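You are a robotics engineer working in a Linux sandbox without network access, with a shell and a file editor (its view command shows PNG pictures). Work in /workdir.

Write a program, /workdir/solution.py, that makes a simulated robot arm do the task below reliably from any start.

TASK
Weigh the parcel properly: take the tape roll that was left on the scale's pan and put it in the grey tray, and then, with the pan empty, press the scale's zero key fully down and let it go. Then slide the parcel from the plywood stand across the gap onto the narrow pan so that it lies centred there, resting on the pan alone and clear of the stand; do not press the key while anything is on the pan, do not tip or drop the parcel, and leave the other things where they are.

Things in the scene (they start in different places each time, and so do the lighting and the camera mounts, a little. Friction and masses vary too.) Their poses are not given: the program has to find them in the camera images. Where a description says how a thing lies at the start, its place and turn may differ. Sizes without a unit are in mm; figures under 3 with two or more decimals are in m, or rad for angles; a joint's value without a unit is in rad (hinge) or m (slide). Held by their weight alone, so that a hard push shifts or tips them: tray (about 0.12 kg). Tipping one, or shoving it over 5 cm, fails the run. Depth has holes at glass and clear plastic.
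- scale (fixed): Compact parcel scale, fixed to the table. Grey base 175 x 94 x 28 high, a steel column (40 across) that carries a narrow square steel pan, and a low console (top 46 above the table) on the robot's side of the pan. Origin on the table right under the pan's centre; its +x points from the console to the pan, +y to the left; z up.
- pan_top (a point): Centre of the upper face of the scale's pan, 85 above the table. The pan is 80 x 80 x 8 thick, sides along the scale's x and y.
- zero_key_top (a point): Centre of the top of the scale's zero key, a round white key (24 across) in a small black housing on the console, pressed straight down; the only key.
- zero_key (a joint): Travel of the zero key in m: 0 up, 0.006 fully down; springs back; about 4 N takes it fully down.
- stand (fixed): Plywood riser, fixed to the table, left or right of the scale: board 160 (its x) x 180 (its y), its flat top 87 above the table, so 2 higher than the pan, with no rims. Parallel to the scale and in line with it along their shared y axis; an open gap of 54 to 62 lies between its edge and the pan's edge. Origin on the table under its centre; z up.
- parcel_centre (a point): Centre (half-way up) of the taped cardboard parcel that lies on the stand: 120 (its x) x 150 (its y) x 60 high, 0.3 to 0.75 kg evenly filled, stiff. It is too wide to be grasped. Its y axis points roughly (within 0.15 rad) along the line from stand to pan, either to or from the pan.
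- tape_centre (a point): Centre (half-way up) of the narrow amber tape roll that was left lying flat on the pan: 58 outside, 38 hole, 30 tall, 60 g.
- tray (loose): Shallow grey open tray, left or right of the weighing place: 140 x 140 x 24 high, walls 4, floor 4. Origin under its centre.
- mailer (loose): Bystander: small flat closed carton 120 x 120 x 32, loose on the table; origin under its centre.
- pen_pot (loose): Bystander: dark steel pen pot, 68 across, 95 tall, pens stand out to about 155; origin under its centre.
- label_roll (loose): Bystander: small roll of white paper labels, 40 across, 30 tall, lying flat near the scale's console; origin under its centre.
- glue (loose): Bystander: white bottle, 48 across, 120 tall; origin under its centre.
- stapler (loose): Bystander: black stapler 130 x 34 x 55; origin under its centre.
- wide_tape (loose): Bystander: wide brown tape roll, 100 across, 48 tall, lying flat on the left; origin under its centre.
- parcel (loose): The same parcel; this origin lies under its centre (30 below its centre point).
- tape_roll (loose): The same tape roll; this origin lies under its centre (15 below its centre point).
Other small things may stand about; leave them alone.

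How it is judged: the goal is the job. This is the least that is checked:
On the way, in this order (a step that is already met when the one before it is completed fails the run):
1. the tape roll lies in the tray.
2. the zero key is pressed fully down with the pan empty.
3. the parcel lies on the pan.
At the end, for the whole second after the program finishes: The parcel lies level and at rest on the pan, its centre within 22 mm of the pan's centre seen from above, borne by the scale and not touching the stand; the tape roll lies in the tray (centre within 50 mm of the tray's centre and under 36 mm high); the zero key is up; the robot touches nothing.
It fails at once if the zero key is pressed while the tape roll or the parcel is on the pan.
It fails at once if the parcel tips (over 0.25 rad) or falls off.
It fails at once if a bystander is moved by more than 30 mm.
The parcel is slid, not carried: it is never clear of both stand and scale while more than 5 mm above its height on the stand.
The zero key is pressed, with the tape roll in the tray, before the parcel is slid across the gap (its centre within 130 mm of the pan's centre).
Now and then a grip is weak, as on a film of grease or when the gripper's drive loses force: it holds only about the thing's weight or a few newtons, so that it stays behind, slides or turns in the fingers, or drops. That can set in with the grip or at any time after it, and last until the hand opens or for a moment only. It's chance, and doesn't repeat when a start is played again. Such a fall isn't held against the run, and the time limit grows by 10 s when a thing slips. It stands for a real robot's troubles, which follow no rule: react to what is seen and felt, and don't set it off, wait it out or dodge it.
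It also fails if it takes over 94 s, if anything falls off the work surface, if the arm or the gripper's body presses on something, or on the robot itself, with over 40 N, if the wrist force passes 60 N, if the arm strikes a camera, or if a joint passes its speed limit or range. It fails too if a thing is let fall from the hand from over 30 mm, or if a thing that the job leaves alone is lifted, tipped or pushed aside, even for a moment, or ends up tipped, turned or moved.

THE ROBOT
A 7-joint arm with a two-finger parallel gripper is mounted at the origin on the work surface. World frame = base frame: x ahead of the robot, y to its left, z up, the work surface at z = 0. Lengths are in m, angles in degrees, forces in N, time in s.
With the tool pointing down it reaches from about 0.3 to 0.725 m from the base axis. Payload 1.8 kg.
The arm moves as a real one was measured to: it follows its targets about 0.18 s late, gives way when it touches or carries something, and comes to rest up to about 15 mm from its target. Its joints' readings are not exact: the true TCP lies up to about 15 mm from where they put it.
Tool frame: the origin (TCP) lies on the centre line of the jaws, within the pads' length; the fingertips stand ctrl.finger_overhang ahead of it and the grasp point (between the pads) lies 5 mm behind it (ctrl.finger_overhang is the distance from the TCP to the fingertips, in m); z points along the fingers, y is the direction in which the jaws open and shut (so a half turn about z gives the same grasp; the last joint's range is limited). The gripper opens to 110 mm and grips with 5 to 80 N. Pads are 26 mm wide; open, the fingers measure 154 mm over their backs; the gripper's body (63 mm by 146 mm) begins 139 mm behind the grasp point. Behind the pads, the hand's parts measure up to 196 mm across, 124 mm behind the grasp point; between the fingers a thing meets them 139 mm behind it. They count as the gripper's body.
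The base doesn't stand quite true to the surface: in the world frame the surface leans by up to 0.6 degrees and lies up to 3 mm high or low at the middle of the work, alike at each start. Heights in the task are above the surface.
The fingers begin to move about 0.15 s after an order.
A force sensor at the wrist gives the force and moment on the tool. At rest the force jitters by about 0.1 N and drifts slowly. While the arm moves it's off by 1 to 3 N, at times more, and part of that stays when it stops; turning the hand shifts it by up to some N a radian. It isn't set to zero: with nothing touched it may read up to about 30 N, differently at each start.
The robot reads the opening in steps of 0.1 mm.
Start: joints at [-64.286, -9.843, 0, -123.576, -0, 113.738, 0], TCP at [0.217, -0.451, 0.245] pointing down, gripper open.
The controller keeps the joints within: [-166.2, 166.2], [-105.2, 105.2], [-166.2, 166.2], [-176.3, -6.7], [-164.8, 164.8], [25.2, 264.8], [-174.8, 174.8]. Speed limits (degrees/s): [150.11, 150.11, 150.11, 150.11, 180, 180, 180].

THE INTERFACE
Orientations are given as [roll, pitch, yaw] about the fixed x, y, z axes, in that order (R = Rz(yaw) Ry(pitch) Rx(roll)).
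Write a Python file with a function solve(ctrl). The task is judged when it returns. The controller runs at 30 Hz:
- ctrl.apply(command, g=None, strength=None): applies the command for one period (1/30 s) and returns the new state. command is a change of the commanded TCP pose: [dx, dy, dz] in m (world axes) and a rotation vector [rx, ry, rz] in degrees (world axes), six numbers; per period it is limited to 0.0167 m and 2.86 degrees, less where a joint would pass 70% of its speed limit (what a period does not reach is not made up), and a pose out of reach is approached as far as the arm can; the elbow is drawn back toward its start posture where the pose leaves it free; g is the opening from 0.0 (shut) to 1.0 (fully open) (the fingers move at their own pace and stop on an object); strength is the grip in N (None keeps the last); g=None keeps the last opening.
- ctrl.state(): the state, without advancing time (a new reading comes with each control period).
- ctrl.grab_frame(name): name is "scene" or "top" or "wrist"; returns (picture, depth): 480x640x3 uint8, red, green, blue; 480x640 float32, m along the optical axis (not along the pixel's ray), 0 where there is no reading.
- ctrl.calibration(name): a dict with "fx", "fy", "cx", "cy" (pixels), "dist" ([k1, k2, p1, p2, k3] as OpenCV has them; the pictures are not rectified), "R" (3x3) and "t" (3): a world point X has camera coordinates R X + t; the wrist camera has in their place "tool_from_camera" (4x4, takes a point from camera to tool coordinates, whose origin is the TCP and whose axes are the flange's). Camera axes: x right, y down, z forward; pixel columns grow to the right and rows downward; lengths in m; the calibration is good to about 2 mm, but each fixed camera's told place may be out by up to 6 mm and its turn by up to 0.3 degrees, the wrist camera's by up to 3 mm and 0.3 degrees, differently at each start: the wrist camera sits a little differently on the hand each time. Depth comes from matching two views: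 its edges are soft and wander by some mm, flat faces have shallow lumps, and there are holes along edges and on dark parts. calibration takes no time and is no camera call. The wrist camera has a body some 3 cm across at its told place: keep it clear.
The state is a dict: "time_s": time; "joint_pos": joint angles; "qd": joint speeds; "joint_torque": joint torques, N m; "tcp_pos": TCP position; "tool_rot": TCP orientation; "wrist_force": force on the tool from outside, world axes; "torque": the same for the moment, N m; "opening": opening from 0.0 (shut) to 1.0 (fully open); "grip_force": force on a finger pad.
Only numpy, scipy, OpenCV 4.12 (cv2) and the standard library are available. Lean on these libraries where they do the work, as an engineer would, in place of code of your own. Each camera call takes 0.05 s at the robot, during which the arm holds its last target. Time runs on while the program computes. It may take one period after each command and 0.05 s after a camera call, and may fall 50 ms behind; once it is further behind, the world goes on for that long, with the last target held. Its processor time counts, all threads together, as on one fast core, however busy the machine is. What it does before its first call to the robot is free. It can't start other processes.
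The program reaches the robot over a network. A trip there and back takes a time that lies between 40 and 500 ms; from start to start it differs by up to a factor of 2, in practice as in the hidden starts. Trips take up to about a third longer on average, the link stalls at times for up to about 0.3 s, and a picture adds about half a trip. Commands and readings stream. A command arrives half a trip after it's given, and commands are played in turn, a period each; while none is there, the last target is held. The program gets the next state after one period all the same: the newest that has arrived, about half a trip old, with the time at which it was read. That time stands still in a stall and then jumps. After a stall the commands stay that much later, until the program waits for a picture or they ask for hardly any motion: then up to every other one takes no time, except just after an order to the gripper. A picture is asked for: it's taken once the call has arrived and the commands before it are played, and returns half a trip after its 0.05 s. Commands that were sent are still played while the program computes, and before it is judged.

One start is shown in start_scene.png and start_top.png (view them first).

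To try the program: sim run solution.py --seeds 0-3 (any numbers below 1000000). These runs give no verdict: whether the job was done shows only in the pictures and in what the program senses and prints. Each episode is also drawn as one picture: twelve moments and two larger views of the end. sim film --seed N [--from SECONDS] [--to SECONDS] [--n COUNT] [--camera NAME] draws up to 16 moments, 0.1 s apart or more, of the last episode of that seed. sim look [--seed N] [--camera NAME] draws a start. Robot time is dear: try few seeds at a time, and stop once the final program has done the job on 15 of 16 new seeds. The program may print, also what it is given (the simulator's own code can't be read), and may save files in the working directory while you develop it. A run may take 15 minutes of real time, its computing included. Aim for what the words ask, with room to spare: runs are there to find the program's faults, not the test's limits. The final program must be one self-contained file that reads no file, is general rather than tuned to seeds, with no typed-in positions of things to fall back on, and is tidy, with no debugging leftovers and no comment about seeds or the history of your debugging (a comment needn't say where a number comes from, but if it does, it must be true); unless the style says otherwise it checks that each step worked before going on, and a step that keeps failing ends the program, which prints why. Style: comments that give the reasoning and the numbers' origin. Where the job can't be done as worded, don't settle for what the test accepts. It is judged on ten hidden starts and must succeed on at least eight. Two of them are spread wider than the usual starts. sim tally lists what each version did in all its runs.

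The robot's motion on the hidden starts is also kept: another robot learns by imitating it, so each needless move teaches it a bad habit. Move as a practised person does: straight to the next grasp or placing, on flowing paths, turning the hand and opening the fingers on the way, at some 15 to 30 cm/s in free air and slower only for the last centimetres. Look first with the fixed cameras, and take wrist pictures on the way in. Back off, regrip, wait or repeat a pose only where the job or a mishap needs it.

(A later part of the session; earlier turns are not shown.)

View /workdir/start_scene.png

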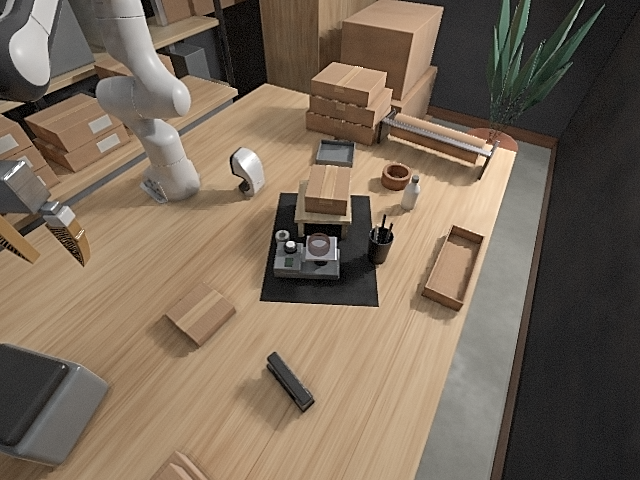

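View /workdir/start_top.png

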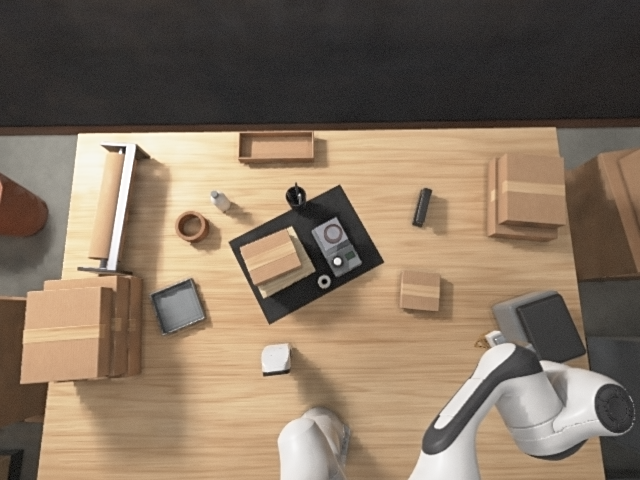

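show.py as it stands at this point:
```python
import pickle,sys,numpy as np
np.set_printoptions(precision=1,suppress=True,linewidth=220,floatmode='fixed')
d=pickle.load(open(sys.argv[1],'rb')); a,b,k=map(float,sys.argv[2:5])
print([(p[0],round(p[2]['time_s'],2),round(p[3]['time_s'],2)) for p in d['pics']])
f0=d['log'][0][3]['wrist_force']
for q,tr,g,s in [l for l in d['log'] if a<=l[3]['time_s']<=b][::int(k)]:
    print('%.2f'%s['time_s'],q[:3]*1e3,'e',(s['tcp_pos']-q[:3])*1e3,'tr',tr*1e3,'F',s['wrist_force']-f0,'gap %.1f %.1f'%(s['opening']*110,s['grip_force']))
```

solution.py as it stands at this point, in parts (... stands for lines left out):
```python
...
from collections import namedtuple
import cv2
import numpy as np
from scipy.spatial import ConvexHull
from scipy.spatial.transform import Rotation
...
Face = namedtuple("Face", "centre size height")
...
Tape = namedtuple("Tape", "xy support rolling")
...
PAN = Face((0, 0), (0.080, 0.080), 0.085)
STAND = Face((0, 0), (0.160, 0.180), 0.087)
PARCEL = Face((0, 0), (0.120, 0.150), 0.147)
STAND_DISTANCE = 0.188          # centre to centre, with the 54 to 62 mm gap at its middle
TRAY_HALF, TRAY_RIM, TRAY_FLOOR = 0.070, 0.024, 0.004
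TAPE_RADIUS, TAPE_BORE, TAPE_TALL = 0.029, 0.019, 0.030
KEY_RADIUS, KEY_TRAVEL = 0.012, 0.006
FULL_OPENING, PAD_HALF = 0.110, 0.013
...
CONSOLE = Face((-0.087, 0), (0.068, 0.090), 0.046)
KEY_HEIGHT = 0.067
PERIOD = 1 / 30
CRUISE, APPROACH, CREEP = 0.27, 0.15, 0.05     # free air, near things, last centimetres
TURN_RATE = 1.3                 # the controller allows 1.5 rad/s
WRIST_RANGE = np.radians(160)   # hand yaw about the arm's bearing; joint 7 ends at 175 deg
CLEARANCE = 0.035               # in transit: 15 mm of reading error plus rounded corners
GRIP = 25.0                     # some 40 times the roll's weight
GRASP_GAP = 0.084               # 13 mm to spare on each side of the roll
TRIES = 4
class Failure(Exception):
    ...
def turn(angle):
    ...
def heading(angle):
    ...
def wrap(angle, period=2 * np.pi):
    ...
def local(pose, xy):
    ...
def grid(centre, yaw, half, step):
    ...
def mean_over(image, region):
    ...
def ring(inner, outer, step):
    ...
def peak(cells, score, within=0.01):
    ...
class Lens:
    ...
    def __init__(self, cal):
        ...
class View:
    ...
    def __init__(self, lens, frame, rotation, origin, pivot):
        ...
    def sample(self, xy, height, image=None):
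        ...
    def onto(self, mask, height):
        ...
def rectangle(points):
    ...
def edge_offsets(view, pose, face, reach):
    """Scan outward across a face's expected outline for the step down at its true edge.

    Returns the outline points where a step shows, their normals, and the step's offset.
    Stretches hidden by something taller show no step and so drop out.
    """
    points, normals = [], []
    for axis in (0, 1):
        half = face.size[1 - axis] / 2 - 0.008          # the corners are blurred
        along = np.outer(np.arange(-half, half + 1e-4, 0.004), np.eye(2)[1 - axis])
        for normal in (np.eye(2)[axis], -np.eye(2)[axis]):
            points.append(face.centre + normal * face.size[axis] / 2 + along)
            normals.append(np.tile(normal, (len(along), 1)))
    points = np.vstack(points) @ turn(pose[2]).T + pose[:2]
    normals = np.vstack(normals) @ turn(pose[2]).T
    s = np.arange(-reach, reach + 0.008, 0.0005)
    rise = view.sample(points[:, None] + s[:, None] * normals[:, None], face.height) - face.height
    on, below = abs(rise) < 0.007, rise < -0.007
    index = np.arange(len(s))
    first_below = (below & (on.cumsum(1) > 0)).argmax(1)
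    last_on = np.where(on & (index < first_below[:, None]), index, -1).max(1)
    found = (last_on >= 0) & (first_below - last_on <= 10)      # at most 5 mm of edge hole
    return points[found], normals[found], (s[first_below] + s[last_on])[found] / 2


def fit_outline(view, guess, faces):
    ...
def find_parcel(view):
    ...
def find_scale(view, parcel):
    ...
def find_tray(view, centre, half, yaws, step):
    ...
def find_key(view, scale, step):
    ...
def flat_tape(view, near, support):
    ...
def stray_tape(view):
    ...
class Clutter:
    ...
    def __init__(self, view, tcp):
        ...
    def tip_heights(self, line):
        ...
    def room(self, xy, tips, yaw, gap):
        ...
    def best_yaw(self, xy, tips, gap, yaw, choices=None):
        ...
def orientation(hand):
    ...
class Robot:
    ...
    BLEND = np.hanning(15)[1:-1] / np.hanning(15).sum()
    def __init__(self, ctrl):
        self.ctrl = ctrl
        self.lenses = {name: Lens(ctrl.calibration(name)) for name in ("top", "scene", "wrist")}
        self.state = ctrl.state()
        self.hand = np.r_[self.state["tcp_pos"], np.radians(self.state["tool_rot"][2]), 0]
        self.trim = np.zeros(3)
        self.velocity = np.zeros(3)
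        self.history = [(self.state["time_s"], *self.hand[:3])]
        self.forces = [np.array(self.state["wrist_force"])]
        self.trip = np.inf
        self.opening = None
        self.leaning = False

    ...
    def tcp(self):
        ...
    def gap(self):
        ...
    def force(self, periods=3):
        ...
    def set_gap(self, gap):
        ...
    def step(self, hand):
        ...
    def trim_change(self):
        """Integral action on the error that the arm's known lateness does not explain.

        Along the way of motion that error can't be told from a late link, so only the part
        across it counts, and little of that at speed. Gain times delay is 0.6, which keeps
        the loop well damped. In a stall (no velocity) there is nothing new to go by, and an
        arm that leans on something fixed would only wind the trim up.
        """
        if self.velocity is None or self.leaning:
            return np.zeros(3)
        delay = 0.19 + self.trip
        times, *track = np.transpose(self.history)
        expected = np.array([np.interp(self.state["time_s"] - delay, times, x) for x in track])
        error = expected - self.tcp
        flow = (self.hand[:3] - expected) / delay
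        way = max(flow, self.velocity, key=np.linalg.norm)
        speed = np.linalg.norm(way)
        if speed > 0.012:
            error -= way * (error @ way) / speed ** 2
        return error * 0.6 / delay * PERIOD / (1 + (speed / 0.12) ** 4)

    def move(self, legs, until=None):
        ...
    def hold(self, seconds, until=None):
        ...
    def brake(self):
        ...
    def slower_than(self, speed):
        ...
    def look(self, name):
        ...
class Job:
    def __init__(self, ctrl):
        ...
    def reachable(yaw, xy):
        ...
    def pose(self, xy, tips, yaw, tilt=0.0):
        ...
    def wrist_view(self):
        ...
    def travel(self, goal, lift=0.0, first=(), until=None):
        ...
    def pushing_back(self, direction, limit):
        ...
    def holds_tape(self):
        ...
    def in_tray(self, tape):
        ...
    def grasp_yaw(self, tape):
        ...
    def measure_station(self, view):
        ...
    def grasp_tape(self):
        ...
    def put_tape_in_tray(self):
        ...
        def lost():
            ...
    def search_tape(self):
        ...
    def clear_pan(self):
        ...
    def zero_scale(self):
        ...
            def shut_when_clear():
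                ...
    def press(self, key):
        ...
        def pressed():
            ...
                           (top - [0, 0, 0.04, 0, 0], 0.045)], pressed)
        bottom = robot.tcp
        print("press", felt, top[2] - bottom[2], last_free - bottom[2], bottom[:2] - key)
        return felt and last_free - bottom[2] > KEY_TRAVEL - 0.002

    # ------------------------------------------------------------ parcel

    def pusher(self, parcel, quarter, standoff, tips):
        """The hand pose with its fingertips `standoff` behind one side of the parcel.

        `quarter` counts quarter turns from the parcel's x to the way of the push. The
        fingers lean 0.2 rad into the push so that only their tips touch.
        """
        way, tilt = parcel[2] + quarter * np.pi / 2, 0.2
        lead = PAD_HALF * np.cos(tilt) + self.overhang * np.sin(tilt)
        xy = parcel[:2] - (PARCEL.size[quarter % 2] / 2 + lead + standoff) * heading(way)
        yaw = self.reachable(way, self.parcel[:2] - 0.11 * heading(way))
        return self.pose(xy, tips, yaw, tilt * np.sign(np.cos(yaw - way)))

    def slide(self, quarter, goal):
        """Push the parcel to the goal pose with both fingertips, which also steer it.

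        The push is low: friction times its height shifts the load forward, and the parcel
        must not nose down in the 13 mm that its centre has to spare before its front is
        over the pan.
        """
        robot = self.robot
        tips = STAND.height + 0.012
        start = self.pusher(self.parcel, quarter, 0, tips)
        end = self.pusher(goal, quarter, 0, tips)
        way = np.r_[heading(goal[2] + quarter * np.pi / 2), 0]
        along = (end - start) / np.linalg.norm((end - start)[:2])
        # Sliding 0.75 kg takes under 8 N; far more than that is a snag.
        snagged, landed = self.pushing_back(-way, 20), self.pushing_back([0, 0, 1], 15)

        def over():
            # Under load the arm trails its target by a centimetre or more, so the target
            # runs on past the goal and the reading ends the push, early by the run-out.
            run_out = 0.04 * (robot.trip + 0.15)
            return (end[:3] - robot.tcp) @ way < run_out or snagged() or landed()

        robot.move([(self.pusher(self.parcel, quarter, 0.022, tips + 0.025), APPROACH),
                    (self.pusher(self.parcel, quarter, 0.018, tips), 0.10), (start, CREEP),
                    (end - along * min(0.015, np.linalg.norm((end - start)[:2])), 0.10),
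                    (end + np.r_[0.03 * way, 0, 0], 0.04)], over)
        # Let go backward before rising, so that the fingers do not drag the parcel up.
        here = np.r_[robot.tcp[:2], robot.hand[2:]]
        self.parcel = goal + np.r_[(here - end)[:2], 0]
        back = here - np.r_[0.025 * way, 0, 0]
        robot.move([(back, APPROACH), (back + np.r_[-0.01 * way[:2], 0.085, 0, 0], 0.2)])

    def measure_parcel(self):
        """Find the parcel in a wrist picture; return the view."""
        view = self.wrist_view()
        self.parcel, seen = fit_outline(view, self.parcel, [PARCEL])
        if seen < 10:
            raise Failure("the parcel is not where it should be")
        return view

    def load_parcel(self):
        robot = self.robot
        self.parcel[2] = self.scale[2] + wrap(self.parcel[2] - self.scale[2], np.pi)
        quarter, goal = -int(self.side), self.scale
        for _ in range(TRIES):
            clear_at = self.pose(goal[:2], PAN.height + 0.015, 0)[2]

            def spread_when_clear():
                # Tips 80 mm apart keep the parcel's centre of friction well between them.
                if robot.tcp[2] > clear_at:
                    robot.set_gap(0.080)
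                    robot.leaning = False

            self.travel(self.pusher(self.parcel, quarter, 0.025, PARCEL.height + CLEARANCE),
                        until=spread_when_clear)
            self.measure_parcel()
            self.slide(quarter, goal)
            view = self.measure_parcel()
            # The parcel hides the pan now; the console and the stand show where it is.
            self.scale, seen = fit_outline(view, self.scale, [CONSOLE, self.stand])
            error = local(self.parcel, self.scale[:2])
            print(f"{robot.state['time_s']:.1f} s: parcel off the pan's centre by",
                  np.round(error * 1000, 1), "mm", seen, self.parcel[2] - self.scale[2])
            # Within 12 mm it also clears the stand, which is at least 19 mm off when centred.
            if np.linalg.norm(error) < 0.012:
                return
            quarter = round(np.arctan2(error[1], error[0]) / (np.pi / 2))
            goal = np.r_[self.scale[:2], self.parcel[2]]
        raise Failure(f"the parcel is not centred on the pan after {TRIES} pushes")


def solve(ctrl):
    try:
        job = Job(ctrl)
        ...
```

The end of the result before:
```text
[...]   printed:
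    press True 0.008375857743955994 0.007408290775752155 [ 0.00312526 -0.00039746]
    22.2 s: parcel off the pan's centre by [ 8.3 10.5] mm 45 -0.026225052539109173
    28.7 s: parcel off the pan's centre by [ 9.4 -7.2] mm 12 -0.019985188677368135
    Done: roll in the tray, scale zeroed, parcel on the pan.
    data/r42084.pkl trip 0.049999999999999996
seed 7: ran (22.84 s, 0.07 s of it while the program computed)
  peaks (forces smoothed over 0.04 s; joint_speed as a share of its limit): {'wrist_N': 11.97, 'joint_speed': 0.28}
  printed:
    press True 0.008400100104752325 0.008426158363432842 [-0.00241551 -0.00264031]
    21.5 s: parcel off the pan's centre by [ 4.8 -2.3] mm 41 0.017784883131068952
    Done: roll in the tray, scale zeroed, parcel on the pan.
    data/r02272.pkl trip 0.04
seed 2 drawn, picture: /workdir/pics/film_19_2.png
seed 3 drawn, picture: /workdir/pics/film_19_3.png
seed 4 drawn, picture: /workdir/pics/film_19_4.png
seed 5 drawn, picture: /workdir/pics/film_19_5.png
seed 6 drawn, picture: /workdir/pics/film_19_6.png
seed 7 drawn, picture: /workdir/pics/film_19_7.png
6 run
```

```bash
cd /workdir; cat > rv.py <<'E'
from solution import *
import pickle,glob,sys
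np.set_printoptions(precision=1,suppress=True,linewidth=220,floatmode='fixed')
def load(f):
    d=pickle.load(open(f,'rb')); L={n:Lens(c) for n,c in d['cal'].items()}; vs=[]
    for n,fr,a,b in d['pics']:
        c=d['cal'][n]
        if n!='wrist': v=View(L[n],fr,c['R'].T,-c['R'].T@c['t'],np.array([.5,0,0]))
        else:
            tcp=np.average([a["tcp_pos"], b["tcp_pos"]], axis=0, weights=[1, 2]); T=c['tool_from_camera']
            R=Rotation.from_euler("xyz", [a["tool_rot"], b["tool_rot"]], degrees=True).mean([1,2]).as_matrix()
            v=View(L[n],fr,R@T[:3,:3],tcp+R@T[:3,3],tcp); v.tcp=tcp
        v.name=n; v.t=b['time_s']; vs.append(v)
    return d,vs
E
cat > an.py <<'E'
from rv import *
for f in sys.argv[1:]:
    d,vs=load('data/r%s.pkl'%f)
    p=find_parcel(vs[0]); s,side=find_scale(vs[0],p); st=STAND._replace(centre=(0,side*.188))
    s1=fit_outline(vs[1],s,[PAN,CONSOLE])[0]
    def L(q): return np.r_[local(s1,q[:2])*1e3,np.degrees(wrap(q[2]-s1[2],np.pi))]
    st1=fit_outline(vs[1],s1,[st])[0]
    s4=fit_outline(vs[4],s1,[PAN,CONSOLE])[0]; s5=fit_outline(vs[5],s1,[PAN,st])[0]; p5=fit_outline(vs[5],p+s1-s,[PARCEL])[0]
    s6=fit_outline(vs[6],s1,[CONSOLE,st])[0]; p6=fit_outline(vs[6],s1,[PARCEL])[0]
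    lg=[l for l in d['log'] if vs[5].t<l[3]['time_s']<vs[6].t]
    e=max(lg,key=lambda l:-side*local(s1,l[3]['tcp_pos'][:2])[1]); e3=e[3]
    c=[l for l in lg if l[3]['grip_force']>.3][0][3]
    hp=lambda x:L(np.r_[x['tcp_pos'][:2],np.radians(x['tool_rot'][2]+90)])
    print(f,side,'top',L(s),'st1',L(st1),'key',L(s4),'pre',L(s5),'fin',L(s6),'\n     parcel pre',L(p5),'contact',hp(c),'end tcp',hp(e3),'parcel fin',L(p6),'z',np.array([min(l[3]['tcp_pos'][2] for l in lg),c['tcp_pos'][2],e3['tcp_pos'][2]])*1e3-vs[5].floor*1e3-14-87)
E
python3 an.py 84568 86812 42954 20330 75232 76485 42084 02272; python3 show.py data/r42084.pkl 16 22.3 3 | cut -c1-130
```

View /workdir/pics/film_19_6.png

```text
84568 -1.0 top [-6.3  8.3  0.6] st1 [0.6 3.7 0.7] key [-3.6  3.2 -0.0] pre [-6.2 -1.4  0.6] fin [-5.6 -2.5  1.2] 
     parcel pre [ -16.8 -184.6    6.5] contact [  -1.0 -271.4    7.1] end tcp [ -1.8 -92.8   1.0] parcel fin [-10.5  -7.1   1.4] z [ 9.1  9.1 13.0]
86812 -1.0 top [-9.2 17.8  1.0] st1 [0.1 4.8 0.4] key [-0.9  0.5 -0.4] pre [-5.1 -0.2  0.2] fin [-4.8  0.1  0.7] 
     parcel pre [  -4.5 -190.4    0.2] contact [   0.6 -277.9    0.6] end tcp [ -0.5 -90.8   0.8] parcel fin [-7.0 -3.3  0.5] z [ 8.7 14.3 11.8]
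42954 -1.0 top [-6.1  6.3  1.3] st1 [0.4 4.1 0.7] key [-4.1  3.5 -0.2] pre [-3.8 -1.0  0.5] fin [-4.5 -1.9  1.1] 
     parcel pre [   2.8 -191.3    8.4] contact [  20.0 -278.4    8.9] end tcp [ -2.8 -88.6   1.4] parcel fin [-9.7 -3.3  1.4] z [11.1 12.6 12.2]
20330 -1.0 top [-6.8  1.4  0.8] st1 [0.1 4.4 0.4] key [-2.3  1.1 -0.5] pre [-5.3  0.1  0.2] fin [-5.1 -1.4  0.8] 
     parcel pre [  -2.1 -183.0   -3.1] contact [  -2.4 -272.9   -2.5] end tcp [ -4.2 -90.5   0.7] parcel fin [-9.4 -2.3  0.6] z [11.0 11.6 13.0]
75232 -1.0 top [-10.2   3.9   0.4] st1 [1.0 2.9 0.9] key [-1.8  2.7  0.4] pre [-4.5 -1.7  1.0] fin [-3.8 -2.7  1.3] 
     parcel pre [   6.8 -178.4    8.2] contact [  25.8 -269.5    8.0] end tcp [ -4.2 -91.5   1.0] parcel fin [-11.7  -2.5   0.8] z [11.4 12.1 12.3]
76485 1.0 top [-5.0 11.1 -1.0] st1 [ 0.4 -2.2 -1.2] key [-1.3  1.2 -0.5] pre [ 2.4  6.8 -1.3] fin [ 0.7  6.4 -0.8] 
     parcel pre [ 18.7 204.8  -2.6] contact [ 29.5 295.2  -3.0] end tcp [ 0.5 89.3 -1.5] parcel fin [-8.6 -0.1 -1.9] z [11.5 11.5 12.5]
42084 1.0 top [-2.0  7.5 -0.8] st1 [ 0.1 -5.8 -0.9] key [ 1.4  3.0 -0.1] pre [ 6.8  1.3 -0.6] fin [ 2.4  3.4 -0.6] 
     parcel pre [ 21.0 198.2  -7.8] contact [ 36.3 287.0  -8.7] end tcp [-0.3 83.3 -1.9] parcel fin [-5.8 -3.4 -1.9] z [11.3 11.5 12.3]
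02272 -1.0 top [-4.5  4.6  1.0] st1 [0.9 4.9 0.8] key [-2.0  2.6 -0.2] pre [-6.0 -0.8  0.4] fin [-5.3 -1.6  1.0] 
     parcel pre [  -5.7 -189.2    8.2] contact [  13.5 -276.2    8.4] end tcp [  0.0 -88.5   1.4] parcel fin [-10.5  -2.1   1.8] z [10.5 10.7 12.1]
[('top', 0.0, 0.12), ('wrist', 2.33, 2.48), ('wrist', 7.22, 7.38), ('wrist', 8.94, 9.1), ('wrist', 12.2, 12.36), ('wrist', 16.49, 
16.02 [495.9 110.7 206.4] e [-22.1 -47.1   3.8] tr [0.8 0.3 2.2] F [ 0.1 -0.8  1.2] gap 80.0 0.0
16.12 [499.6 123.8 203.7] e [-19.5 -36.1   6.0] tr [0.9 0.3 2.2] F [-0.6  0.2  1.7] gap 80.0 0.0
16.23 [500.8 128.0 201.9] e [-14.9 -18.8   6.2] tr [1.1 0.2 2.2] F [-0.2  0.1  1.4] gap 80.0 0.0
16.32 [500.9 128.3 201.5] e [-10.3  -3.7   3.5] tr [1.3 0.2 2.1] F [ 0.3  0.2 -1.2] gap 80.0 0.0
16.43 [500.9 128.3 201.5] e [-7.1  3.5  0.1] tr [ 2.1 -0.1  2.0] F [ 1.2  1.1 -0.8] gap 80.0 0.0
16.68 [500.9 128.3 201.5] e [-2.3  1.8 -1.9] tr [ 3.6 -1.0  2.1] F [ 0.6 -0.6 -0.4] gap 80.0 0.0
16.78 [501.0 128.3 200.9] e [-1.3  0.4 -0.3] tr [ 4.0 -1.1  2.4] F [ 0.5 -0.9 -0.3] gap 80.0 0.0
16.88 [501.4 128.3 196.4] e [-1.3  0.0  4.8] tr [ 4.1 -1.1  2.4] F [ 0.2 -0.5  0.1] gap 80.0 0.0
16.98 [502.3 128.5 186.0] e [-2.2  0.1 15.1] tr [ 4.4 -1.1  2.5] F [ 0.0 -0.6  0.2] gap 80.0 0.0
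17.05 [503.5 128.6 171.7] e [-3.7 -0.1 28.1] tr [ 4.5 -1.1  2.5] F [-0.2 -1.0  0.3] gap 80.0 0.0
17.05 [504.7 128.7 157.1] e [-5.0 -0.2 42.8] tr [ 4.6 -1.1  2.5] F [-0.2 -1.0  0.3] gap 80.0 0.0
17.28 [505.6 128.4 143.8] e [-3.4  0.4 40.1] tr [ 4.7 -1.1  2.5] F [-0.6 -0.4 -0.3] gap 80.0 0.0
17.38 [506.0 127.4 132.8] e [-2.3  1.8 43.3] tr [ 4.5 -1.3  2.5] F [ 0.1  0.6 -0.1] gap 80.0 0.0
17.48 [506.0 125.6 124.1] e [ 0.1  3.9 43.5] tr [ 3.5 -1.7  2.2] F [ 1.5 -0.0  0.1] gap 80.0 0.0
17.58 [505.9 122.6 118.8] e [ 1.8  6.8 37.7] tr [ 2.3 -2.0  1.9] F [ 1.3 -0.8 -0.4] gap 80.0 0.0
17.68 [505.7 118.4 117.1] e [ 2.6 10.3 27.1] tr [ 1.8 -2.3  1.8] F [-0.3  0.2 -2.0] gap 80.0 0.0
17.78 [505.6 113.4 116.9] e [ 2.3 13.7 15.7] tr [ 1.4 -2.5  1.8] F [ 0.8 -0.1 -0.5] gap 80.0 0.0
17.88 [505.3 107.6 116.9] e [ 1.7 16.8  7.1] tr [ 1.3 -3.0  1.9] F [ 1.1 -0.1 -0.3] gap 80.0 0.0
17.98 [504.9  99.8 116.9] e [ 1.3 20.7  2.7] tr [ 1.2 -3.7  2.3] F [-0.3 -0.4 -0.2] gap 80.0 0.0
18.08 [504.3  90.4 116.9] e [ 2.3 25.6  0.9] tr [ 1.2 -3.9  2.1] F [ 0.1 -0.5 -0.2] gap 80.0 0.0
18.18 [503.7  80.6 116.9] e [ 4.0 30.3 -0.0] tr [ 1.1 -3.9  1.9] F [ 0.8 -0.5  0.2] gap 80.0 0.0
18.28 [503.1  70.7 116.9] e [ 5.8 33.9 -0.7] tr [ 0.6 -3.9  1.9] F [1.2 0.9 0.5] gap 80.0 0.8
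18.38 [502.4  60.8 116.9] e [ 7.7 37.9 -0.6] tr [-0.1 -3.8  2.0] F [0.1 2.0 0.2] gap 80.0 1.1
18.48 [501.8  50.9 116.9] e [ 8.1 40.2 -0.5] tr [-1.1 -3.7  2.1] F [0.4 1.7 0.5] gap 80.0 1.0
18.58 [501.2  41.0 116.9] e [ 8.0 41.2 -0.4] tr [-2.2 -3.7  2.2] F [1.2 2.3 0.4] gap 80.0 1.0
18.68 [500.5  31.1 116.9] e [ 7.5 41.6 -0.4] tr [-3.1 -3.6  2.3] F [0.7 1.2 0.7] gap 80.0 1.0
18.78 [499.9  21.2 116.9] e [ 6.7 41.7 -0.3] tr [-3.6 -3.5  2.3] F [0.8 1.9 1.3] gap 80.0 1.0
18.88 [499.3  11.3 116.9] e [ 5.8 41.5 -0.2] tr [-3.9 -3.5  2.3] F [-0.4  1.9  0.1] gap 80.0 1.0
18.98 [498.7   1.4 116.9] e [ 4.8 41.3 -0.1] tr [-4.1 -3.5  2.3] F [0.4 1.7 1.0] gap 80.0 1.0
19.08 [498.0  -8.5 116.9] e [ 4.0 41.1 -0.1] tr [-4.1 -3.4  2.3] F [-0.6  2.0  0.8] gap 80.0 1.0
19.18 [497.4 -18.4 116.9] e [ 3.4 41.0 -0.0] tr [-4.1 -3.5  2.3] F [-0.9  2.1  0.9] gap 80.0 1.0
19.28 [496.8 -28.3 116.9] e [ 3.0 40.9  0.0] tr [-4.0 -3.5  2.3] F [-0.1  2.0 -0.1] gap 80.0 1.0
19.38 [496.1 -38.2 116.9] e [ 2.9 40.9  0.1] tr [-3.9 -3.5  2.2] F [0.4 1.6 0.5] gap 80.0 1.1
19.48 [495.5 -48.1 116.9] e [ 3.1 41.0  0.6] tr [-4.0 -3.5  2.2] F [0.3 2.2 1.7] gap 80.0 1.2
19.58 [494.9 -57.9 116.9] e [ 3.3 40.8  1.0] tr [-4.2 -3.5  1.8] F [0.6 1.1 1.1] gap 80.0 0.7
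19.68 [494.3 -67.6 116.9] e [ 3.0 39.6  0.4] tr [-4.3 -3.5  1.6] F [0.3 2.2 1.7] gap 80.0 1.0
19.78 [493.9 -75.7 116.9] e [ 3.0 37.5  0.4] tr [-4.4 -3.5  1.7] F [1.1 1.3 0.1] gap 80.0 0.8
19.88 [493.9 -81.4 116.9] e [ 2.3 33.1  0.2] tr [-4.6 -3.5  1.6] F [0.6 1.4 0.3] gap 80.0 0.9
19.98 [494.0 -85.6 116.9] e [ 1.6 27.5  0.2] tr [-4.6 -3.5  1.7] F [0.1 2.0 1.2] gap 80.0 0.9
20.08 [494.2 -89.6 116.9] e [ 0.7 22.6  0.2] tr [-4.7 -3.5  1.6] F [0.4 1.5 1.1] gap 80.0 0.8
20.18 [494.4 -93.5 116.9] e [-0.2 19.1 -0.1] tr [-4.7 -3.5  1.6] F [0.2 1.6 1.7] gap 80.0 1.2
20.28 [494.6 -97.5 116.9] e [-0.7 17.9 -0.2] tr [-4.4 -3.5  1.8] F [-0.1  0.4  0.8] gap 80.0 0.7
20.38 [ 494.8 -101.5  116.9] e [-0.9 18.2 -0.1] tr [-4.3 -3.5  1.8] F [0.2 1.5 0.3] gap 80.0 0.7
20.48 [ 495.0 -105.4  116.9] e [-1.1 18.9 -0.0] tr [-4.3 -3.5  1.8] F [-0.0  1.5  0.4] gap 80.0 0.7
20.58 [ 494.9 -104.8  116.9] e [-1.2 14.8  0.1] tr [-4.1 -3.5  1.8] F [0.5 1.1 0.6] gap 80.0 0.7
20.68 [ 494.6 -100.8  116.9] e [-1.0  6.9  0.2] tr [-3.7 -3.5  1.6] F [-0.5  1.1 -0.5] gap 80.0 0.6
20.78 [493.8 -91.4 116.9] e [-0.4 -6.4  0.3] tr [-3.4 -3.6  1.5] F [-0.1  0.4 -0.1] gap 80.0 0.5
20.88 [492.8 -78.6 117.2] e [  0.5 -21.2   0.1] tr [-3.2 -3.5  1.4] F [ 0.2  0.2 -0.2] gap 80.0 0.5
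20.98 [491.8 -67.3 120.9] e [  1.4 -32.1  -3.7] tr [-3.0 -3.5  1.4] F [-0.2 -0.5  0.0] gap 80.0 0.0
21.08 [491.2 -60.1 132.0] e [  2.3 -35.7 -15.2] tr [-2.8 -3.3  0.8] F [ 0.6 -1.1 -0.1] gap 80.0 0.0
21.18 [490.9 -56.7 149.7] e [  3.4 -31.1 -33.3] tr [-2.8 -1.6 -0.6] F [-0.3 -1.0 -0.8] gap 80.0 0.0
21.28 [490.6 -54.4 169.2] e [  5.2 -22.3 -52.0] tr [-3.0 -0.0 -1.1] F [ 0.5  0.6 -1.6] gap 80.0 0.0
21.38 [490.4 -52.4 186.8] e [  5.4 -14.4 -65.0] tr [-3.2  0.8 -1.2] F [ 1.3  0.9 -0.9] gap 80.0 0.0
21.48 [490.3 -51.0 198.0] e [  3.2  -9.5 -65.7] tr [-3.6  1.3 -1.2] F [ 0.6  1.1 -1.3] gap 80.0 0.0
21.58 [490.2 -50.6 201.7] e [  1.3  -7.4 -52.3] tr [-3.4  1.1 -1.1] F [-0.4 -1.0 -0.7] gap 80.0 0.0
21.68 [490.2 -50.6 201.9] e [  0.5  -6.3 -32.3] tr [-3.4  1.2 -1.1] F [0.2 0.6 0.0] gap 80.0 0.0
21.78 [490.2 -50.6 201.9] e [ -0.1  -5.2 -14.7] tr [-3.3  1.3 -1.1] F [ 0.7 -0.1  1.7] gap 80.0 0.0
21.88 [490.2 -50.6 201.9] e [-0.8 -4.6 -4.3] tr [-3.3  1.6 -1.1] F [ 0.3 -0.2  1.7] gap 80.0 0.0
22.27 [490.2 -50.6 201.9] e [-2.2 -3.8 -1.8] tr [-3.0  2.5 -1.2] F [-0.2 -0.1  0.1] gap 80.0 0.0
```

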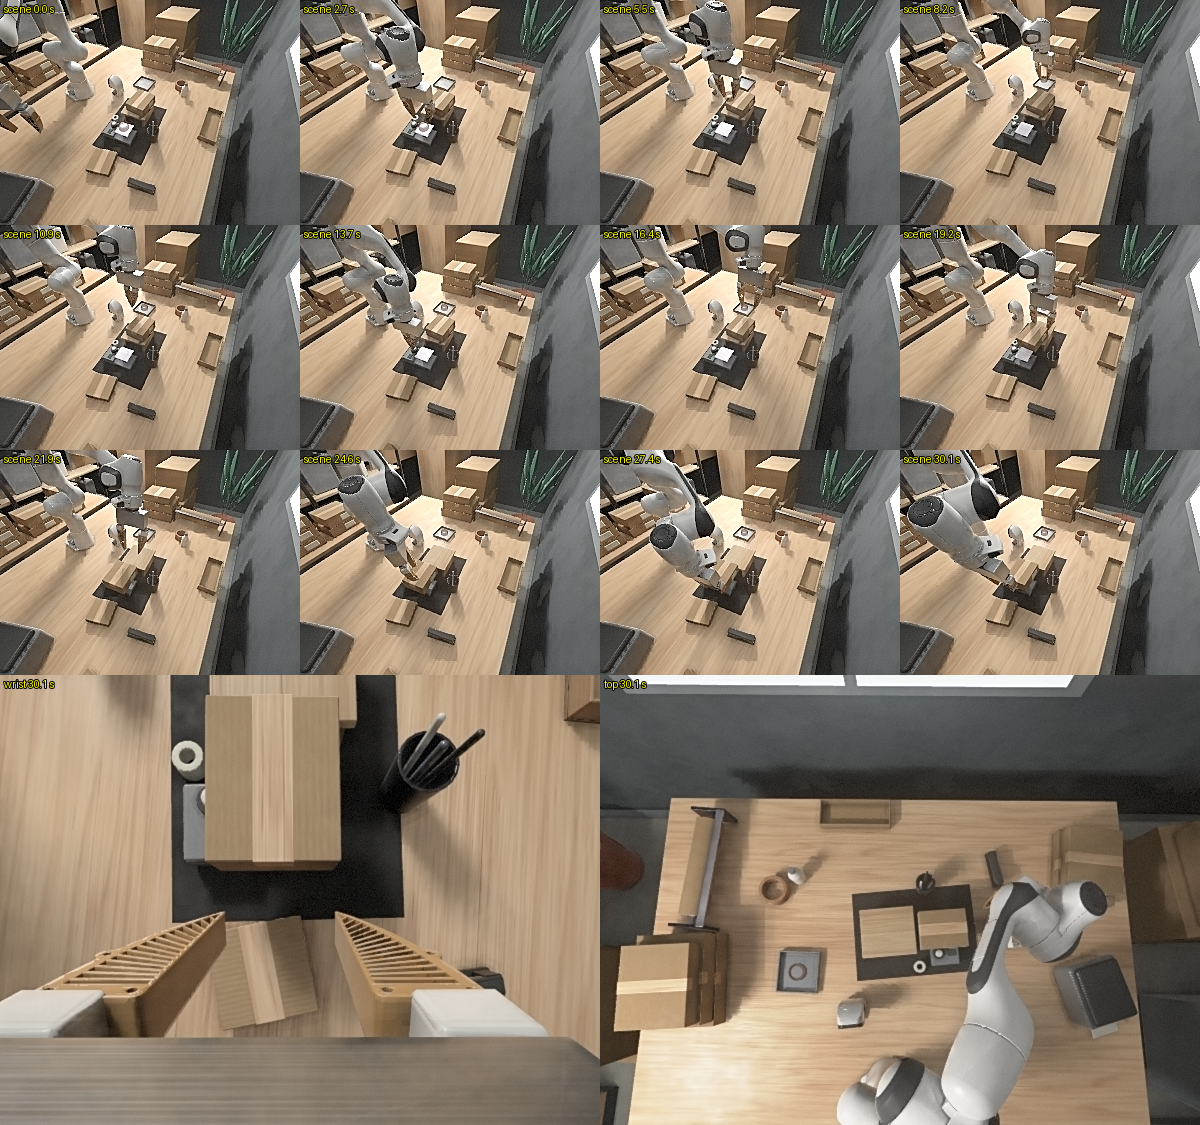

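```bash
cd /workdir; cat > an2.py <<'E'
from rv import *
for f in sys.argv[1:]:
    d,vs=load('data/r%s.pkl'%f)
    p=find_parcel(vs[0]); s,side=find_scale(vs[0],p); st=STAND._replace(centre=(0,side*.188))
    out=[]
    for i,F in ((0,[PAN,CONSOLE]),(1,[PAN,CONSOLE]),(1,[PAN]),(1,[CONSOLE]),(5,[PAN]),(6,[CONSOLE])):
        a=fit_outline(vs[i],s,F+[st])[0]; a=fit_outline(vs[i],a,F)[0]; b=fit_outline(vs[i],a,[st])[0]
        out.append(np.r_[local(a,b[:2])*[1,side]*1e3])
    s1=fit_outline(vs[1],s,[PAN,CONSOLE])[0]
    o=[]
    for F in (PAN,CONSOLE):
        pts,n,off=edge_offsets(vs[1],s1,F,.01); n=(n@turn(s1[2])).round()*[1,side]
        o.append([np.median(off[(n==k).all(1)])*1e3 if (n==k).all(1).any() else np.nan for k in ([1,0],[-1,0],[0,1],[0,-1])])
    print(f,side,*out,np.array(o).ravel())
E
python3 an2.py 84568 86812 42954 20330 75232 76485 42084 02272
```

```text
84568 -1.0 [-4.8 -1.8] [ 0.6 -3.8] [ 0.9 -3.7] [ 1.0 -3.2] [0.2 0.0] [ 1.7 -1.9] [-2.2 -0.7 -1.2 -1.2  0.8  1.8  1.3  1.3]
86812 -1.0 [ 3.5 -1.5] [ 0.0 -4.9] [ 0.6 -4.6] [ 0.8 -3.9] [0.4 0.1] [-0.4 -0.1] [-1.7 -0.2 -1.2 -0.7  0.8  2.3  0.8  1.3]
42954 -1.0 [-3.2 -0.2] [ 0.5 -4.2] [ 0.5 -3.9] [ 0.5 -3.8] [0.0 0.0] [0.5 1.2] [-1.5 -0.7 -1.2 -0.7  1.3  2.3  0.8  0.8]
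20330 -1.0 [ 3.2 -1.9] [ 0.1 -4.4] [ 0.5 -4.6] [ 0.4 -3.7] [0.2 0.1] [ 0.1 -2.2] [-1.2 -0.7 -0.2 -0.7  1.3  1.8  1.3  0.8]
75232 -1.0 [ 1.1 -1.2] [ 1.0 -2.9] [ 1.1 -2.6] [ 1.4 -2.3] [0.1 0.1] [ 0.3 -0.2] [-1.2 -1.2 -0.7 -0.7  1.3  1.8  1.3  0.3]
76485 1.0 [0.2 1.7] [ 0.6 -2.1] [ 0.3 -2.0] [ 0.5 -1.7] [ 1.0 -0.7] [-0.2  0.7] [-1.2 -1.2 -1.2 -1.0  0.8  0.8  1.3  0.3]
42084 1.0 [ 0.5 -0.5] [ 0.3 -5.8] [ 0.2 -5.8] [ 0.3 -4.6] [ 0.3 -0.2] [ 1.1 -3.8] [-1.2 -1.2 -1.2 -1.2  0.8  0.8  0.8  0.8]
02272 -1.0 [2.6 0.3] [ 0.9 -4.9] [ 1.1 -5.1] [ 0.6 -2.9] [-0.0 -0.0] [-0.3 -1.4] [-1.2 -0.7 -1.2 -1.2  1.3  0.8 -0.2  0.8]
```

```bash
cd /workdir; cat ed.py - > e1.py <<'E'
rep('''    on, below = abs(rise) < 0.007, rise < -0.007
''','''    step_down = 0.007
    on, below = abs(rise) < step_down, rise < -step_down
''')
rep('''    return points[found], normals[found], (s[first_below] + s[last_on])[found] / 2
''','''    # Where the camera sees the side below an edge, the step shows that far down the side.
    slant = ((view.origin[:2] - points) * normals).sum(1) / (view.origin[2] - face.height)
    offsets = (s[first_below] + s[last_on]) / 2 - step_down * np.maximum(slant, 0)
    return points[found], normals[found], offsets[found]
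''')
rep('''        error = expected - self.tcp
''','''        error = expected + self.steer - self.tcp
''')
rep("        self.trim = np.zeros(3)\n","        self.trim = np.zeros(3)\n        self.steer = np.zeros(3)        # an offset from the path that the trim is to aim for\n")
between('''    def pusher(''','''    def load_parcel''','''    def pusher(self, parcel, quarter, standoff, tips):
        """The hand pose with its fingertips `standoff` behind one side of the parcel.

        `quarter` counts quarter turns from the parcel's x to the way of the push. The
        fingers lean 0.2 rad into the push so that only their tips touch; the parcel was
        measured to ride 12 mm ahead of the TCP then.
        """
        way = parcel[2] + quarter * np.pi / 2
        xy = parcel[:2] - (PARCEL.size[quarter % 2] / 2 + 0.012 + standoff) * heading(way)
        # Start and goal of a push must agree on which way round the hand is.
        square = self.scale[2] + quarter * np.pi / 2
        yaw = self.reachable(square, self.parcel[:2] - 0.11 * heading(square))
        return self.pose(xy, tips, yaw + wrap(way - square), 0.2 * np.sign(np.cos(yaw - square)))

    def slide(self, quarter, goal):
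        """Push the parcel to the goal pose with both fingertips, which also steer it.

        The push is low: friction times its height shifts the load forward, and the parcel
        must not nose down in the 13 mm that its centre has to spare before its front is
        over the pan.
        """
        robot = self.robot
        tips = STAND.height + 0.012
        start = self.pusher(self.parcel, quarter, 0, tips)
        end = self.pusher(goal, quarter, 0, tips)
        way = np.r_[heading(goal[2] + quarter * np.pi / 2), 0]
        # Sliding 0.75 kg takes under 8 N; far more than that is a snag.
        snagged, landed = self.pushing_back(-way, 20), self.pushing_back([0, 0, 1], 15)
        planned, carried = local(start[[0, 1, 3]], self.parcel[:2]), None

        def arrived():
            nonlocal carried
            # The parcel keeps the sideways place on the fingers where they met it, some mm
            # off the plan; so it is the parcel, not the hand, that is steered onto the line.
            yaw = np.radians(robot.state["tool_rot"][2])
            if carried is None and (robot.tcp - start[:3]) @ way > 0:
                carried = local(np.r_[robot.tcp[:2], yaw], self.parcel[:2])[1]
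            if carried is not None:
                aside = carried - planned[1] + planned[0] * wrap(yaw - robot.hand[3])
                robot.steer[:2] = -aside * heading(yaw + np.pi / 2)
            # Under load the arm trails its target by a centimetre or more, so the target
            # runs on past the goal and the reading ends the push, early by the run-out.
            run_out = 0.035 * (robot.trip + 0.2)
            return (end[:3] - robot.tcp) @ way < run_out or snagged() or landed()

        ease = end + (start - end) * min(1, 0.012 / np.linalg.norm((end - start)[:2]))
        robot.move([(self.pusher(self.parcel, quarter, 0.022, tips + 0.025), APPROACH),
                    (self.pusher(self.parcel, quarter, 0.018, tips), 0.10), (start, CREEP),
                    (ease, 0.10), (end + np.r_[0.006 * way, 0, 0], 0.035),
                    (end + np.r_[0.030 * way, 0, 0], 0.025)], arrived)
        robot.steer[:] = 0
        # Let go backward before rising, so that the fingers do not drag the parcel up.
        here = np.r_[robot.tcp[:2], robot.hand[2:]]
        self.parcel = goal + np.r_[(here - end)[:2], 0]
        back = here - np.r_[0.025 * way, 0, 0]
        robot.move([(back, APPROACH), (back + np.r_[-0.01 * way[:2], 0.085, 0, 0], 0.2)])

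    def measure_parcel(self):
        """Find the parcel and, by what it leaves in view, the scale in one wrist picture."""
        view = self.wrist_view()
        self.parcel, seen = fit_outline(view, self.parcel, [PARCEL])
        if seen < 10:
            raise Failure("the parcel is not where it should be")
        self.scale = fit_outline(view, self.scale, [PAN, CONSOLE, self.stand])[0]

''')
between('''    def load_parcel''','''def solve''','''    def load_parcel(self):
        robot = self.robot
        self.parcel[2] = self.scale[2] + wrap(self.parcel[2] - self.scale[2], np.pi)
        quarter = -int(self.side)
        clear_at = self.pose(self.scale[:2], PAN.height + 0.015, 0)[2]

        def spread_when_clear():
            # Tips 80 mm apart keep the parcel's centre of friction well between them.
            if robot.tcp[2] > clear_at:
                robot.set_gap(0.080)
                robot.leaning = False

        for _ in range(TRIES):
            self.travel(self.pusher(self.parcel, quarter, 0.025, PARCEL.height + CLEARANCE),
                        until=spread_when_clear)
            self.measure_parcel()
            self.slide(quarter, self.scale)
            self.measure_parcel()
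            error = local(self.parcel, self.scale[:2])
            print(f"{robot.state['time_s']:.1f} s: parcel off the pan's centre by",
                  np.round(error * 1000, 1), "mm")
            # Within 13 mm it also clears the stand, which is at least 19 mm off when centred.
            if np.linalg.norm(error) < 0.013:
                return
            quarter = round(np.arctan2(error[1], error[0]) / (np.pi / 2))
        raise Failure(f"the parcel is not centred on the pan after {TRIES} pushes")


''')
open('solution.py','w').write(s)
E
python3 e1.py; python3 an2.py 84568 86812 42954 20330 75232 76485 42084 02272;cat solution.py rec_tail.py > dev.py; sim run dev.py --seeds 8-13
```

```text
84568 -1.0 [-4.5 -1.6] [ 1.9 -0.4] [ 2.3 -0.2] [2.4 0.3] [0.1 0.1] [ 1.7 -1.1] [-1.7 -1.2 -1.7 -1.4 -0.1  1.0  0.8  0.8]
86812 -1.0 [ 4.6 -1.2] [-0.2 -1.3] [-0.3 -1.1] [ 0.8 -1.1] [0.4 0.1] [ 0.3 -0.2] [-0.7 -1.2 -1.2 -1.1 -0.0  1.8  0.3  0.6]
42954 -1.0 [-2.4 -0.4] [ 0.9 -0.8] [ 1.0 -0.5] [ 1.3 -0.8] [-0.1 -0.0] [0.5 1.7] [-1.0 -1.2 -1.7 -0.9  0.3  1.8  0.8  0.3]
20330 -1.0 [ 3.5 -1.8] [ 0.6 -1.1] [ 0.5 -1.1] [ 1.1 -0.6] [ 0.2 -0.0] [ 0.2 -1.7] [-1.2 -1.2 -0.7 -1.3  0.4  1.3  0.8  0.6]
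75232 -1.0 [ 1.3 -0.4] [1.1 0.6] [0.8 0.9] [1.9 1.2] [0.1 0.0] [0.7 0.6] [-0.7 -1.7 -1.0 -1.2  0.2  1.3  0.8 -0.0]
76485 1.0 [-0.1  2.2] [0.8 1.6] [0.7 1.7] [0.9 2.1] [ 0.6 -0.5] [0.0 1.7] [-0.7 -1.2 -1.7 -1.2  0.1  0.8  0.8 -0.0]
42084 1.0 [ 0.4 -0.2] [ 0.4 -2.3] [ 0.0 -2.2] [ 0.4 -0.9] [ 0.2 -0.1] [ 0.7 -3.0] [-0.7 -1.2 -1.2 -1.1  0.1  0.3  0.8  0.5]
02272 -1.0 [2.3 0.1] [ 0.9 -1.4] [ 0.9 -1.5] [1.1 0.2] [0.0 0.0] [-0.0 -0.9] [-1.0 -1.2 -1.2 -1.4  0.3  0.3 -0.2  0.3]
seed 8: ran (22.65 s, 0.12 s of it while the program computed)
  peaks (forces smoothed over 0.04 s; joint_speed as a share of its limit): {'wrist_N': 12.71, 'joint_speed': 0.42}
  printed:
    press True 0.006242052758489353 0.007228777912260856 [ 0.00187663 -0.00021649]
    21.3 s: parcel off the pan's centre by [ 3.6 -0.9] mm
    Done: roll in the tray, scale zeroed, parcel on the pan.
    data/r76951.pkl trip 0.044466666666667126
seed 9: ran (23.82 s, 0.11 s of it while the program computed)
  peaks (forces smoothed over 0.04 s; joint_speed as a share of its limit): {'wrist_N': 12.7, 'joint_speed': 0.32}
  printed:
    press True 0.007822534953560764 0.007074602582246278 [-0.00045239  0.00131034]
    22.5 s: parcel off the pan's centre by [2.3 1.2] mm
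    Done: roll in the tray, scale zeroed, parcel on the pan.
    data/r73251.pkl trip 0.04
seed 10: ran (22.3 s, 0.12 s of it while the program computed)
  peaks (forces smoothed over 0.04 s; joint_speed as a share of its limit): {'wrist_N': 12.26, 'joint_speed': 0.24}
  printed:
    press True 0.004843739382396711 0.008232418118818655 [ 0.00025597 -0.00121686]
    21.0 s: parcel off the pan's centre by [ 6.7 -0.2] mm
    Done: roll in the tray, scale zeroed, parcel on the pan.
    data/r30313.pkl trip 0.049999999999999996
seed 11: ran (22.87 s, 0.12 s of it while the program computed)
  peaks (forces smoothed over 0.04 s; joint_speed as a share of its limit): {'wrist_N': 13.75, 'joint_speed': 0.4}
  printed:
    press True 0.0048479233009458556 0.007876918090252441 [0.00101888 0.00053334]
    21.5 s: parcel off the pan's centre by [ 4.2 -2.8] mm
    Done: roll in the tray, scale zeroed, parcel on the pan.
    data/r74591.pkl trip 0.07219999999999918
seed 12: ran (21.3 s)
  peaks (forces smoothed over 0.04 s; joint_speed as a share of its limit): {'wrist_N': 13.05, 'joint_speed': 0.23}
  printed:
    press True 0.007779934398139662 0.0077227647659512955 [-1.80666597e-03 -6.33031755e-06]
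    20.0 s: parcel off the pan's centre by [ 3.5 -1.6] mm
    Done: roll in the tray, scale zeroed, parcel on the pan.
    data/r24901.pkl trip 0.04446666666666666
seed 13: ran (21.82 s, 0.1 s of it while the program computed)
  peaks (forces smoothed over 0.04 s; joint_speed as a share of its limit): {'wrist_N': 10.54, 'joint_speed': 0.25}
  printed:
    press True 0.008292227541519565 0.00802234860637889 [-0.0013239  -0.00014625]
    20.5 s: parcel off the pan's centre by [1.  1.1] mm
    Done: roll in the tray, scale zeroed, parcel on the pan.
    data/r10227.pkl trip 0.049999999999999996
seed 8 drawn, picture: /workdir/pics/film_25_8.png
seed 9 drawn, picture: /workdir/pics/film_25_9.png
seed 10 drawn, picture: /workdir/pics/film_25_10.png
seed 11 drawn, picture: /workdir/pics/film_25_11.png
seed 12 drawn, picture: /workdir/pics/film_25_12.png
seed 13 drawn, picture: /workdir/pics/film_25_13.png
6 run
```

```bash
cd /workdir; cat > an3.py <<'E'
from rv import *
for f in sorted(glob.glob('data/r*.pkl')):
    d,vs=load(f)
    lg=[l for l in d['log'] if vs[1].t<l[3]['time_s']<vs[3].t and l[2]==0]
    i=[k for k,l in enumerate(lg) if l[3]['grip_force']>15][0]
    g=np.array([[l[3]['grip_force'],l[3]['opening']*110] for l in lg[i+2:]])
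    p=find_parcel(vs[0]); s,side=find_scale(vs[0],p); tp=flat_tape(vs[1],s[:2],.085)
    tr,q=find_tray(vs[0],(0.48, 0), (0.28, 0.60),np.radians(np.arange(0, 90, 7.5)), 0.004)
    tr2,q2=find_tray(vs[2],tr[:2],(.035,.035),tr[2]+np.radians([-4,0,4]),.002)
    t3=flat_tape(vs[3],tr2[:2],.004)
    cl=Clutter(vs[0],d['log'][0][3]['tcp_pos'])
    print(f,g.min(0),g.max(0),'grasp err',(lg[i][3]['tcp_pos']-np.r_[tp.xy,vs[1].floor+.085+.014])*1e3,'tray %.2f %.2f'%(q,q2),(tr2-tr)[:2]*1e3,'tape',local(tr2,t3.xy)*1e3,'z %.1f'%((vs[3].tcp[2]-vs[2].floor-.014)*1e3))
E
python3 an3.py
cat > hook.py <<'E'
_H=dict(n=0,done=False,open=0)
def HOOK(s,cmd,g,f):
    st=s.c.state()
    if not _H['done'] and g==0 and st['grip_force']>15:
        _H['n']+=1
        if _H['n']>[14,22,30,38,46,26][int(s.pics[0][1][0].sum())%6]: _H['done']=True; _H['open']=7; print('DROP',st['time_s'],st['tcp_pos'])
    if _H['open']>0: _H['open']-=1; return cmd,0.62,f
    return cmd,g,f
E
cat solution.py rec_tail.py hook.py > drop.py; mkdir -p old; mv data/r*.pkl old/; sim run drop.py --seeds 20-25
```

```text
data/r02272.pkl [ 8.3 53.8] [26.7 55.7] grasp err [2.5 0.4 8.8] tray 1.11 0.84 [9.0 0.0] tape [0.6 0.8] z 14.2
data/r10227.pkl [10.2 54.3] [26.6 55.4] grasp err [1.8 0.2 9.0] tray 1.01 0.82 [ 4.0 -4.0] tape [ 0.3 -0.3] z 13.5
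data/r20330.pkl [25.3 55.2] [25.4 55.2] grasp err [ 2.8 -1.5  9.2] tray 1.15 0.90 [ 0.0 -4.0] tape [ 2.0 -0.8] z 14.0
data/r24901.pkl [25.0 55.4] [25.0 55.4] grasp err [2.9 0.2 8.7] tray 1.09 0.86 [ 8.0 -4.0] tape [-0.9  1.6] z 13.0
data/r30313.pkl [25.0 54.6] [25.0 54.6] grasp err [3.7 0.9 7.6] tray 1.05 0.86 [ 4.0 -2.0] tape [-2.5  0.5] z 13.8
data/r42084.pkl [25.0 55.0] [25.0 55.0] grasp err [ 2.8 -1.0  7.1] tray 1.08 0.85 [ 8.0 -1.0] tape [-1.0  2.5] z 13.8
data/r42954.pkl [24.9 55.2] [24.9 55.2] grasp err [ 2.7 -1.1  8.9] tray 1.11 0.95 [2.0 0.0] tape [ 1.6 -0.3] z 13.7
data/r73251.pkl [25.0 55.4] [25.0 55.4] grasp err [ 2.8 -0.4  7.1] tray 1.08 0.87 [ 2.0 -6.0] tape [2.5 1.5] z 12.8
data/r74591.pkl [24.9 55.2] [25.0 55.2] grasp err [ 3.6 -1.2  9.8] tray 1.10 0.89 [12.0  2.0] tape [1.6 1.6] z 13.6
data/r75232.pkl [25.0 55.9] [25.0 55.9] grasp err [ 2.1 -1.0  3.8] tray 1.16 0.92 [6.0 0.0] tape [-5.2 -0.4] z 13.7
data/r76485.pkl [24.9 54.6] [25.0 54.6] grasp err [ 3.1 -2.1  7.0] tray 1.07 0.82 [ 5.0 -8.0] tape [-0.1  3.0] z 14.0
data/r76951.pkl [25.0 55.6] [25.0 55.6] grasp err [ 2.0 -1.5  5.9] tray 1.05 0.83 [9.0 4.0] tape [0.9 0.3] z 12.6
data/r84568.pkl [25.0 55.3] [25.1 55.3] grasp err [ 2.5 -0.9  8.9] tray 1.11 0.86 [ 2.0 -6.0] tape [ 2.4 -0.7] z 13.5
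data/r86812.pkl [25.0 55.7] [25.0 55.7] grasp err [4.2 1.8 7.6] tray 1.04 0.74 [  6.0 -14.0] tape [-2.0  1.0] z 14.0
seed 20: ran (28.42 s, 0.12 s of it while the program computed)
  peaks (forces smoothed over 0.04 s; joint_speed as a share of its limit): {'wrist_N': 11.6, 'joint_speed': 0.25}
  printed:
    DROP 5.175 [ 0.64948211 -0.18035863  0.11811572]
    7.0 s: the roll was not delivered; found again: Tape(xy=array([ 0.63850739, -0.17105387]), support=0.08473995327949524, rolling=None)
    press True 0.008110493213084422 0.00864501763137522 [0.00505368 0.00066703]
    27.1 s: parcel off the pan's centre by [ 5.  -0.6] mm
    Done: roll in the tray, scale zeroed, parcel on the pan.
    data/r51382.pkl trip 0.04
seed 21: ran (21.52 s, 0.12 s of it while the program computed)
  peaks (forces smoothed over 0.04 s; joint_speed as a share of its limit): {'wrist_N': 12.62, 'joint_speed': 0.24}
  printed:
    DROP 6.1 [ 0.42744237 -0.26950379  0.10465211]
    9.0 s: the roll was not delivered; found again: Tape(xy=array([ 0.37486914, -0.27479427]), support=0.004381902515888214, rolling=None)
    press True 0.008805421226542931 0.0081505751817217 [0.00510541 0.00228125]
    20.2 s: parcel off the pan's centre by [-0.2  0.9] mm
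    Done: roll in the tray, scale zeroed, parcel on the pan.
    data/r21624.pkl trip 0.05553333333333346
seed 22: ran (31.28 s, 0.12 s of it while the program computed)
  peaks (forces smoothed over 0.04 s; joint_speed as a share of its limit): {'wrist_N': 12.34, 'joint_speed': 0.25}
  printed:
    DROP 5.975 [ 0.66723459 -0.02819175  0.11066177]
    11.4 s: the roll was not delivered; found again: Tape(xy=array([ 0.66271135, -0.0495832 ]), support=0.08400225639343262, rolling=None)
    press True 0.005830047361965615 0.00747693198521103 [0.00236701 0.00206867]
    30.0 s: parcel off the pan's centre by [-0.8 -2.7] mm
    Done: roll in the tray, scale zeroed, parcel on the pan.
    data/r67626.pkl trip 0.044399999999998836
seed 23: ran (28.67 s, 0.12 s of it while the program computed)
  peaks (forces smoothed over 0.04 s; joint_speed as a share of its limit): {'wrist_N': 12.2, 'joint_speed': 0.36}
  printed:
    DROP 6.2333 [0.58835395 0.14072737 0.1349364 ]
    9.4 s: the roll was not delivered; found again: Tape(xy=array([0.50363175, 0.21167745]), support=0.00019755119865294546, rolling=None)
    press True 0.008862936442983374 0.008442061487035926 [ 0.00303041 -0.00116372]
    27.4 s: parcel off the pan's centre by [2.7 0.7] mm
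    Done: roll in the tray, scale zeroed, parcel on the pan.
    data/r98343.pkl trip 0.04
seed 24: ran (29.16 s, 0.12 s of it while the program computed)
  peaks (forces smoothed over 0.04 s; joint_speed as a share of its limit): {'wrist_N': 14.69, 'joint_speed': 0.36}
  printed:
    DROP 6.475 [0.51220262 0.12462358 0.13509468]
    9.3 s: the roll was not delivered; found again: Tape(xy=array([0.43647782, 0.21727099]), support=0.0004130333545617759, rolling=None)
    press True 0.006052578087645685 0.007158172921902267 [ 0.00163138 -0.00388811]
    27.8 s: parcel off the pan's centre by [ 4.9 -1. ] mm
    Done: roll in the tray, scale zeroed, parcel on the pan.
    data/r02313.pkl trip 0.0722
seed 25: ran (30.04 s, 0.06 s of it while the program computed)
  peaks (forces smoothed over 0.04 s; joint_speed as a share of its limit): {'wrist_N': 11.98, 'joint_speed': 0.4}
  printed:
    DROP 5.725 [0.62605679 0.13475541 0.13702256]
    8.3 s: the roll was not delivered; found again: Tape(xy=array([0.58122396, 0.35414192]), support=6.240013317437842e-05, rolling=np.float64(0.8971664403951936))
    17.8 s: the roll was not delivered; found again: Tape(xy=array([0.42490613, 0.32099777]), support=0.004220310132950544, rolling=np.float64(0.9310316628698319))
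    press True 0.007110563319130764 0.007744401225151812 [ 0.00027045 -0.00170315]
    28.7 s: parcel off the pan's centre by [6.7 1. ] mm
    Done: roll in the tray, scale zeroed, parcel on the pan.
    data/r67755.pkl trip 0.04
seed 20 drawn, picture: /workdir/pics/film_31_20.png
seed 21 drawn, picture: /workdir/pics/film_31_21.png
seed 22 drawn, picture: /workdir/pics/film_31_22.png
seed 23 drawn, picture: /workdir/pics/film_31_23.png
seed 24 drawn, picture: /workdir/pics/film_31_24.png
seed 25 drawn, picture: /workdir/pics/film_31_25.png
6 run
```

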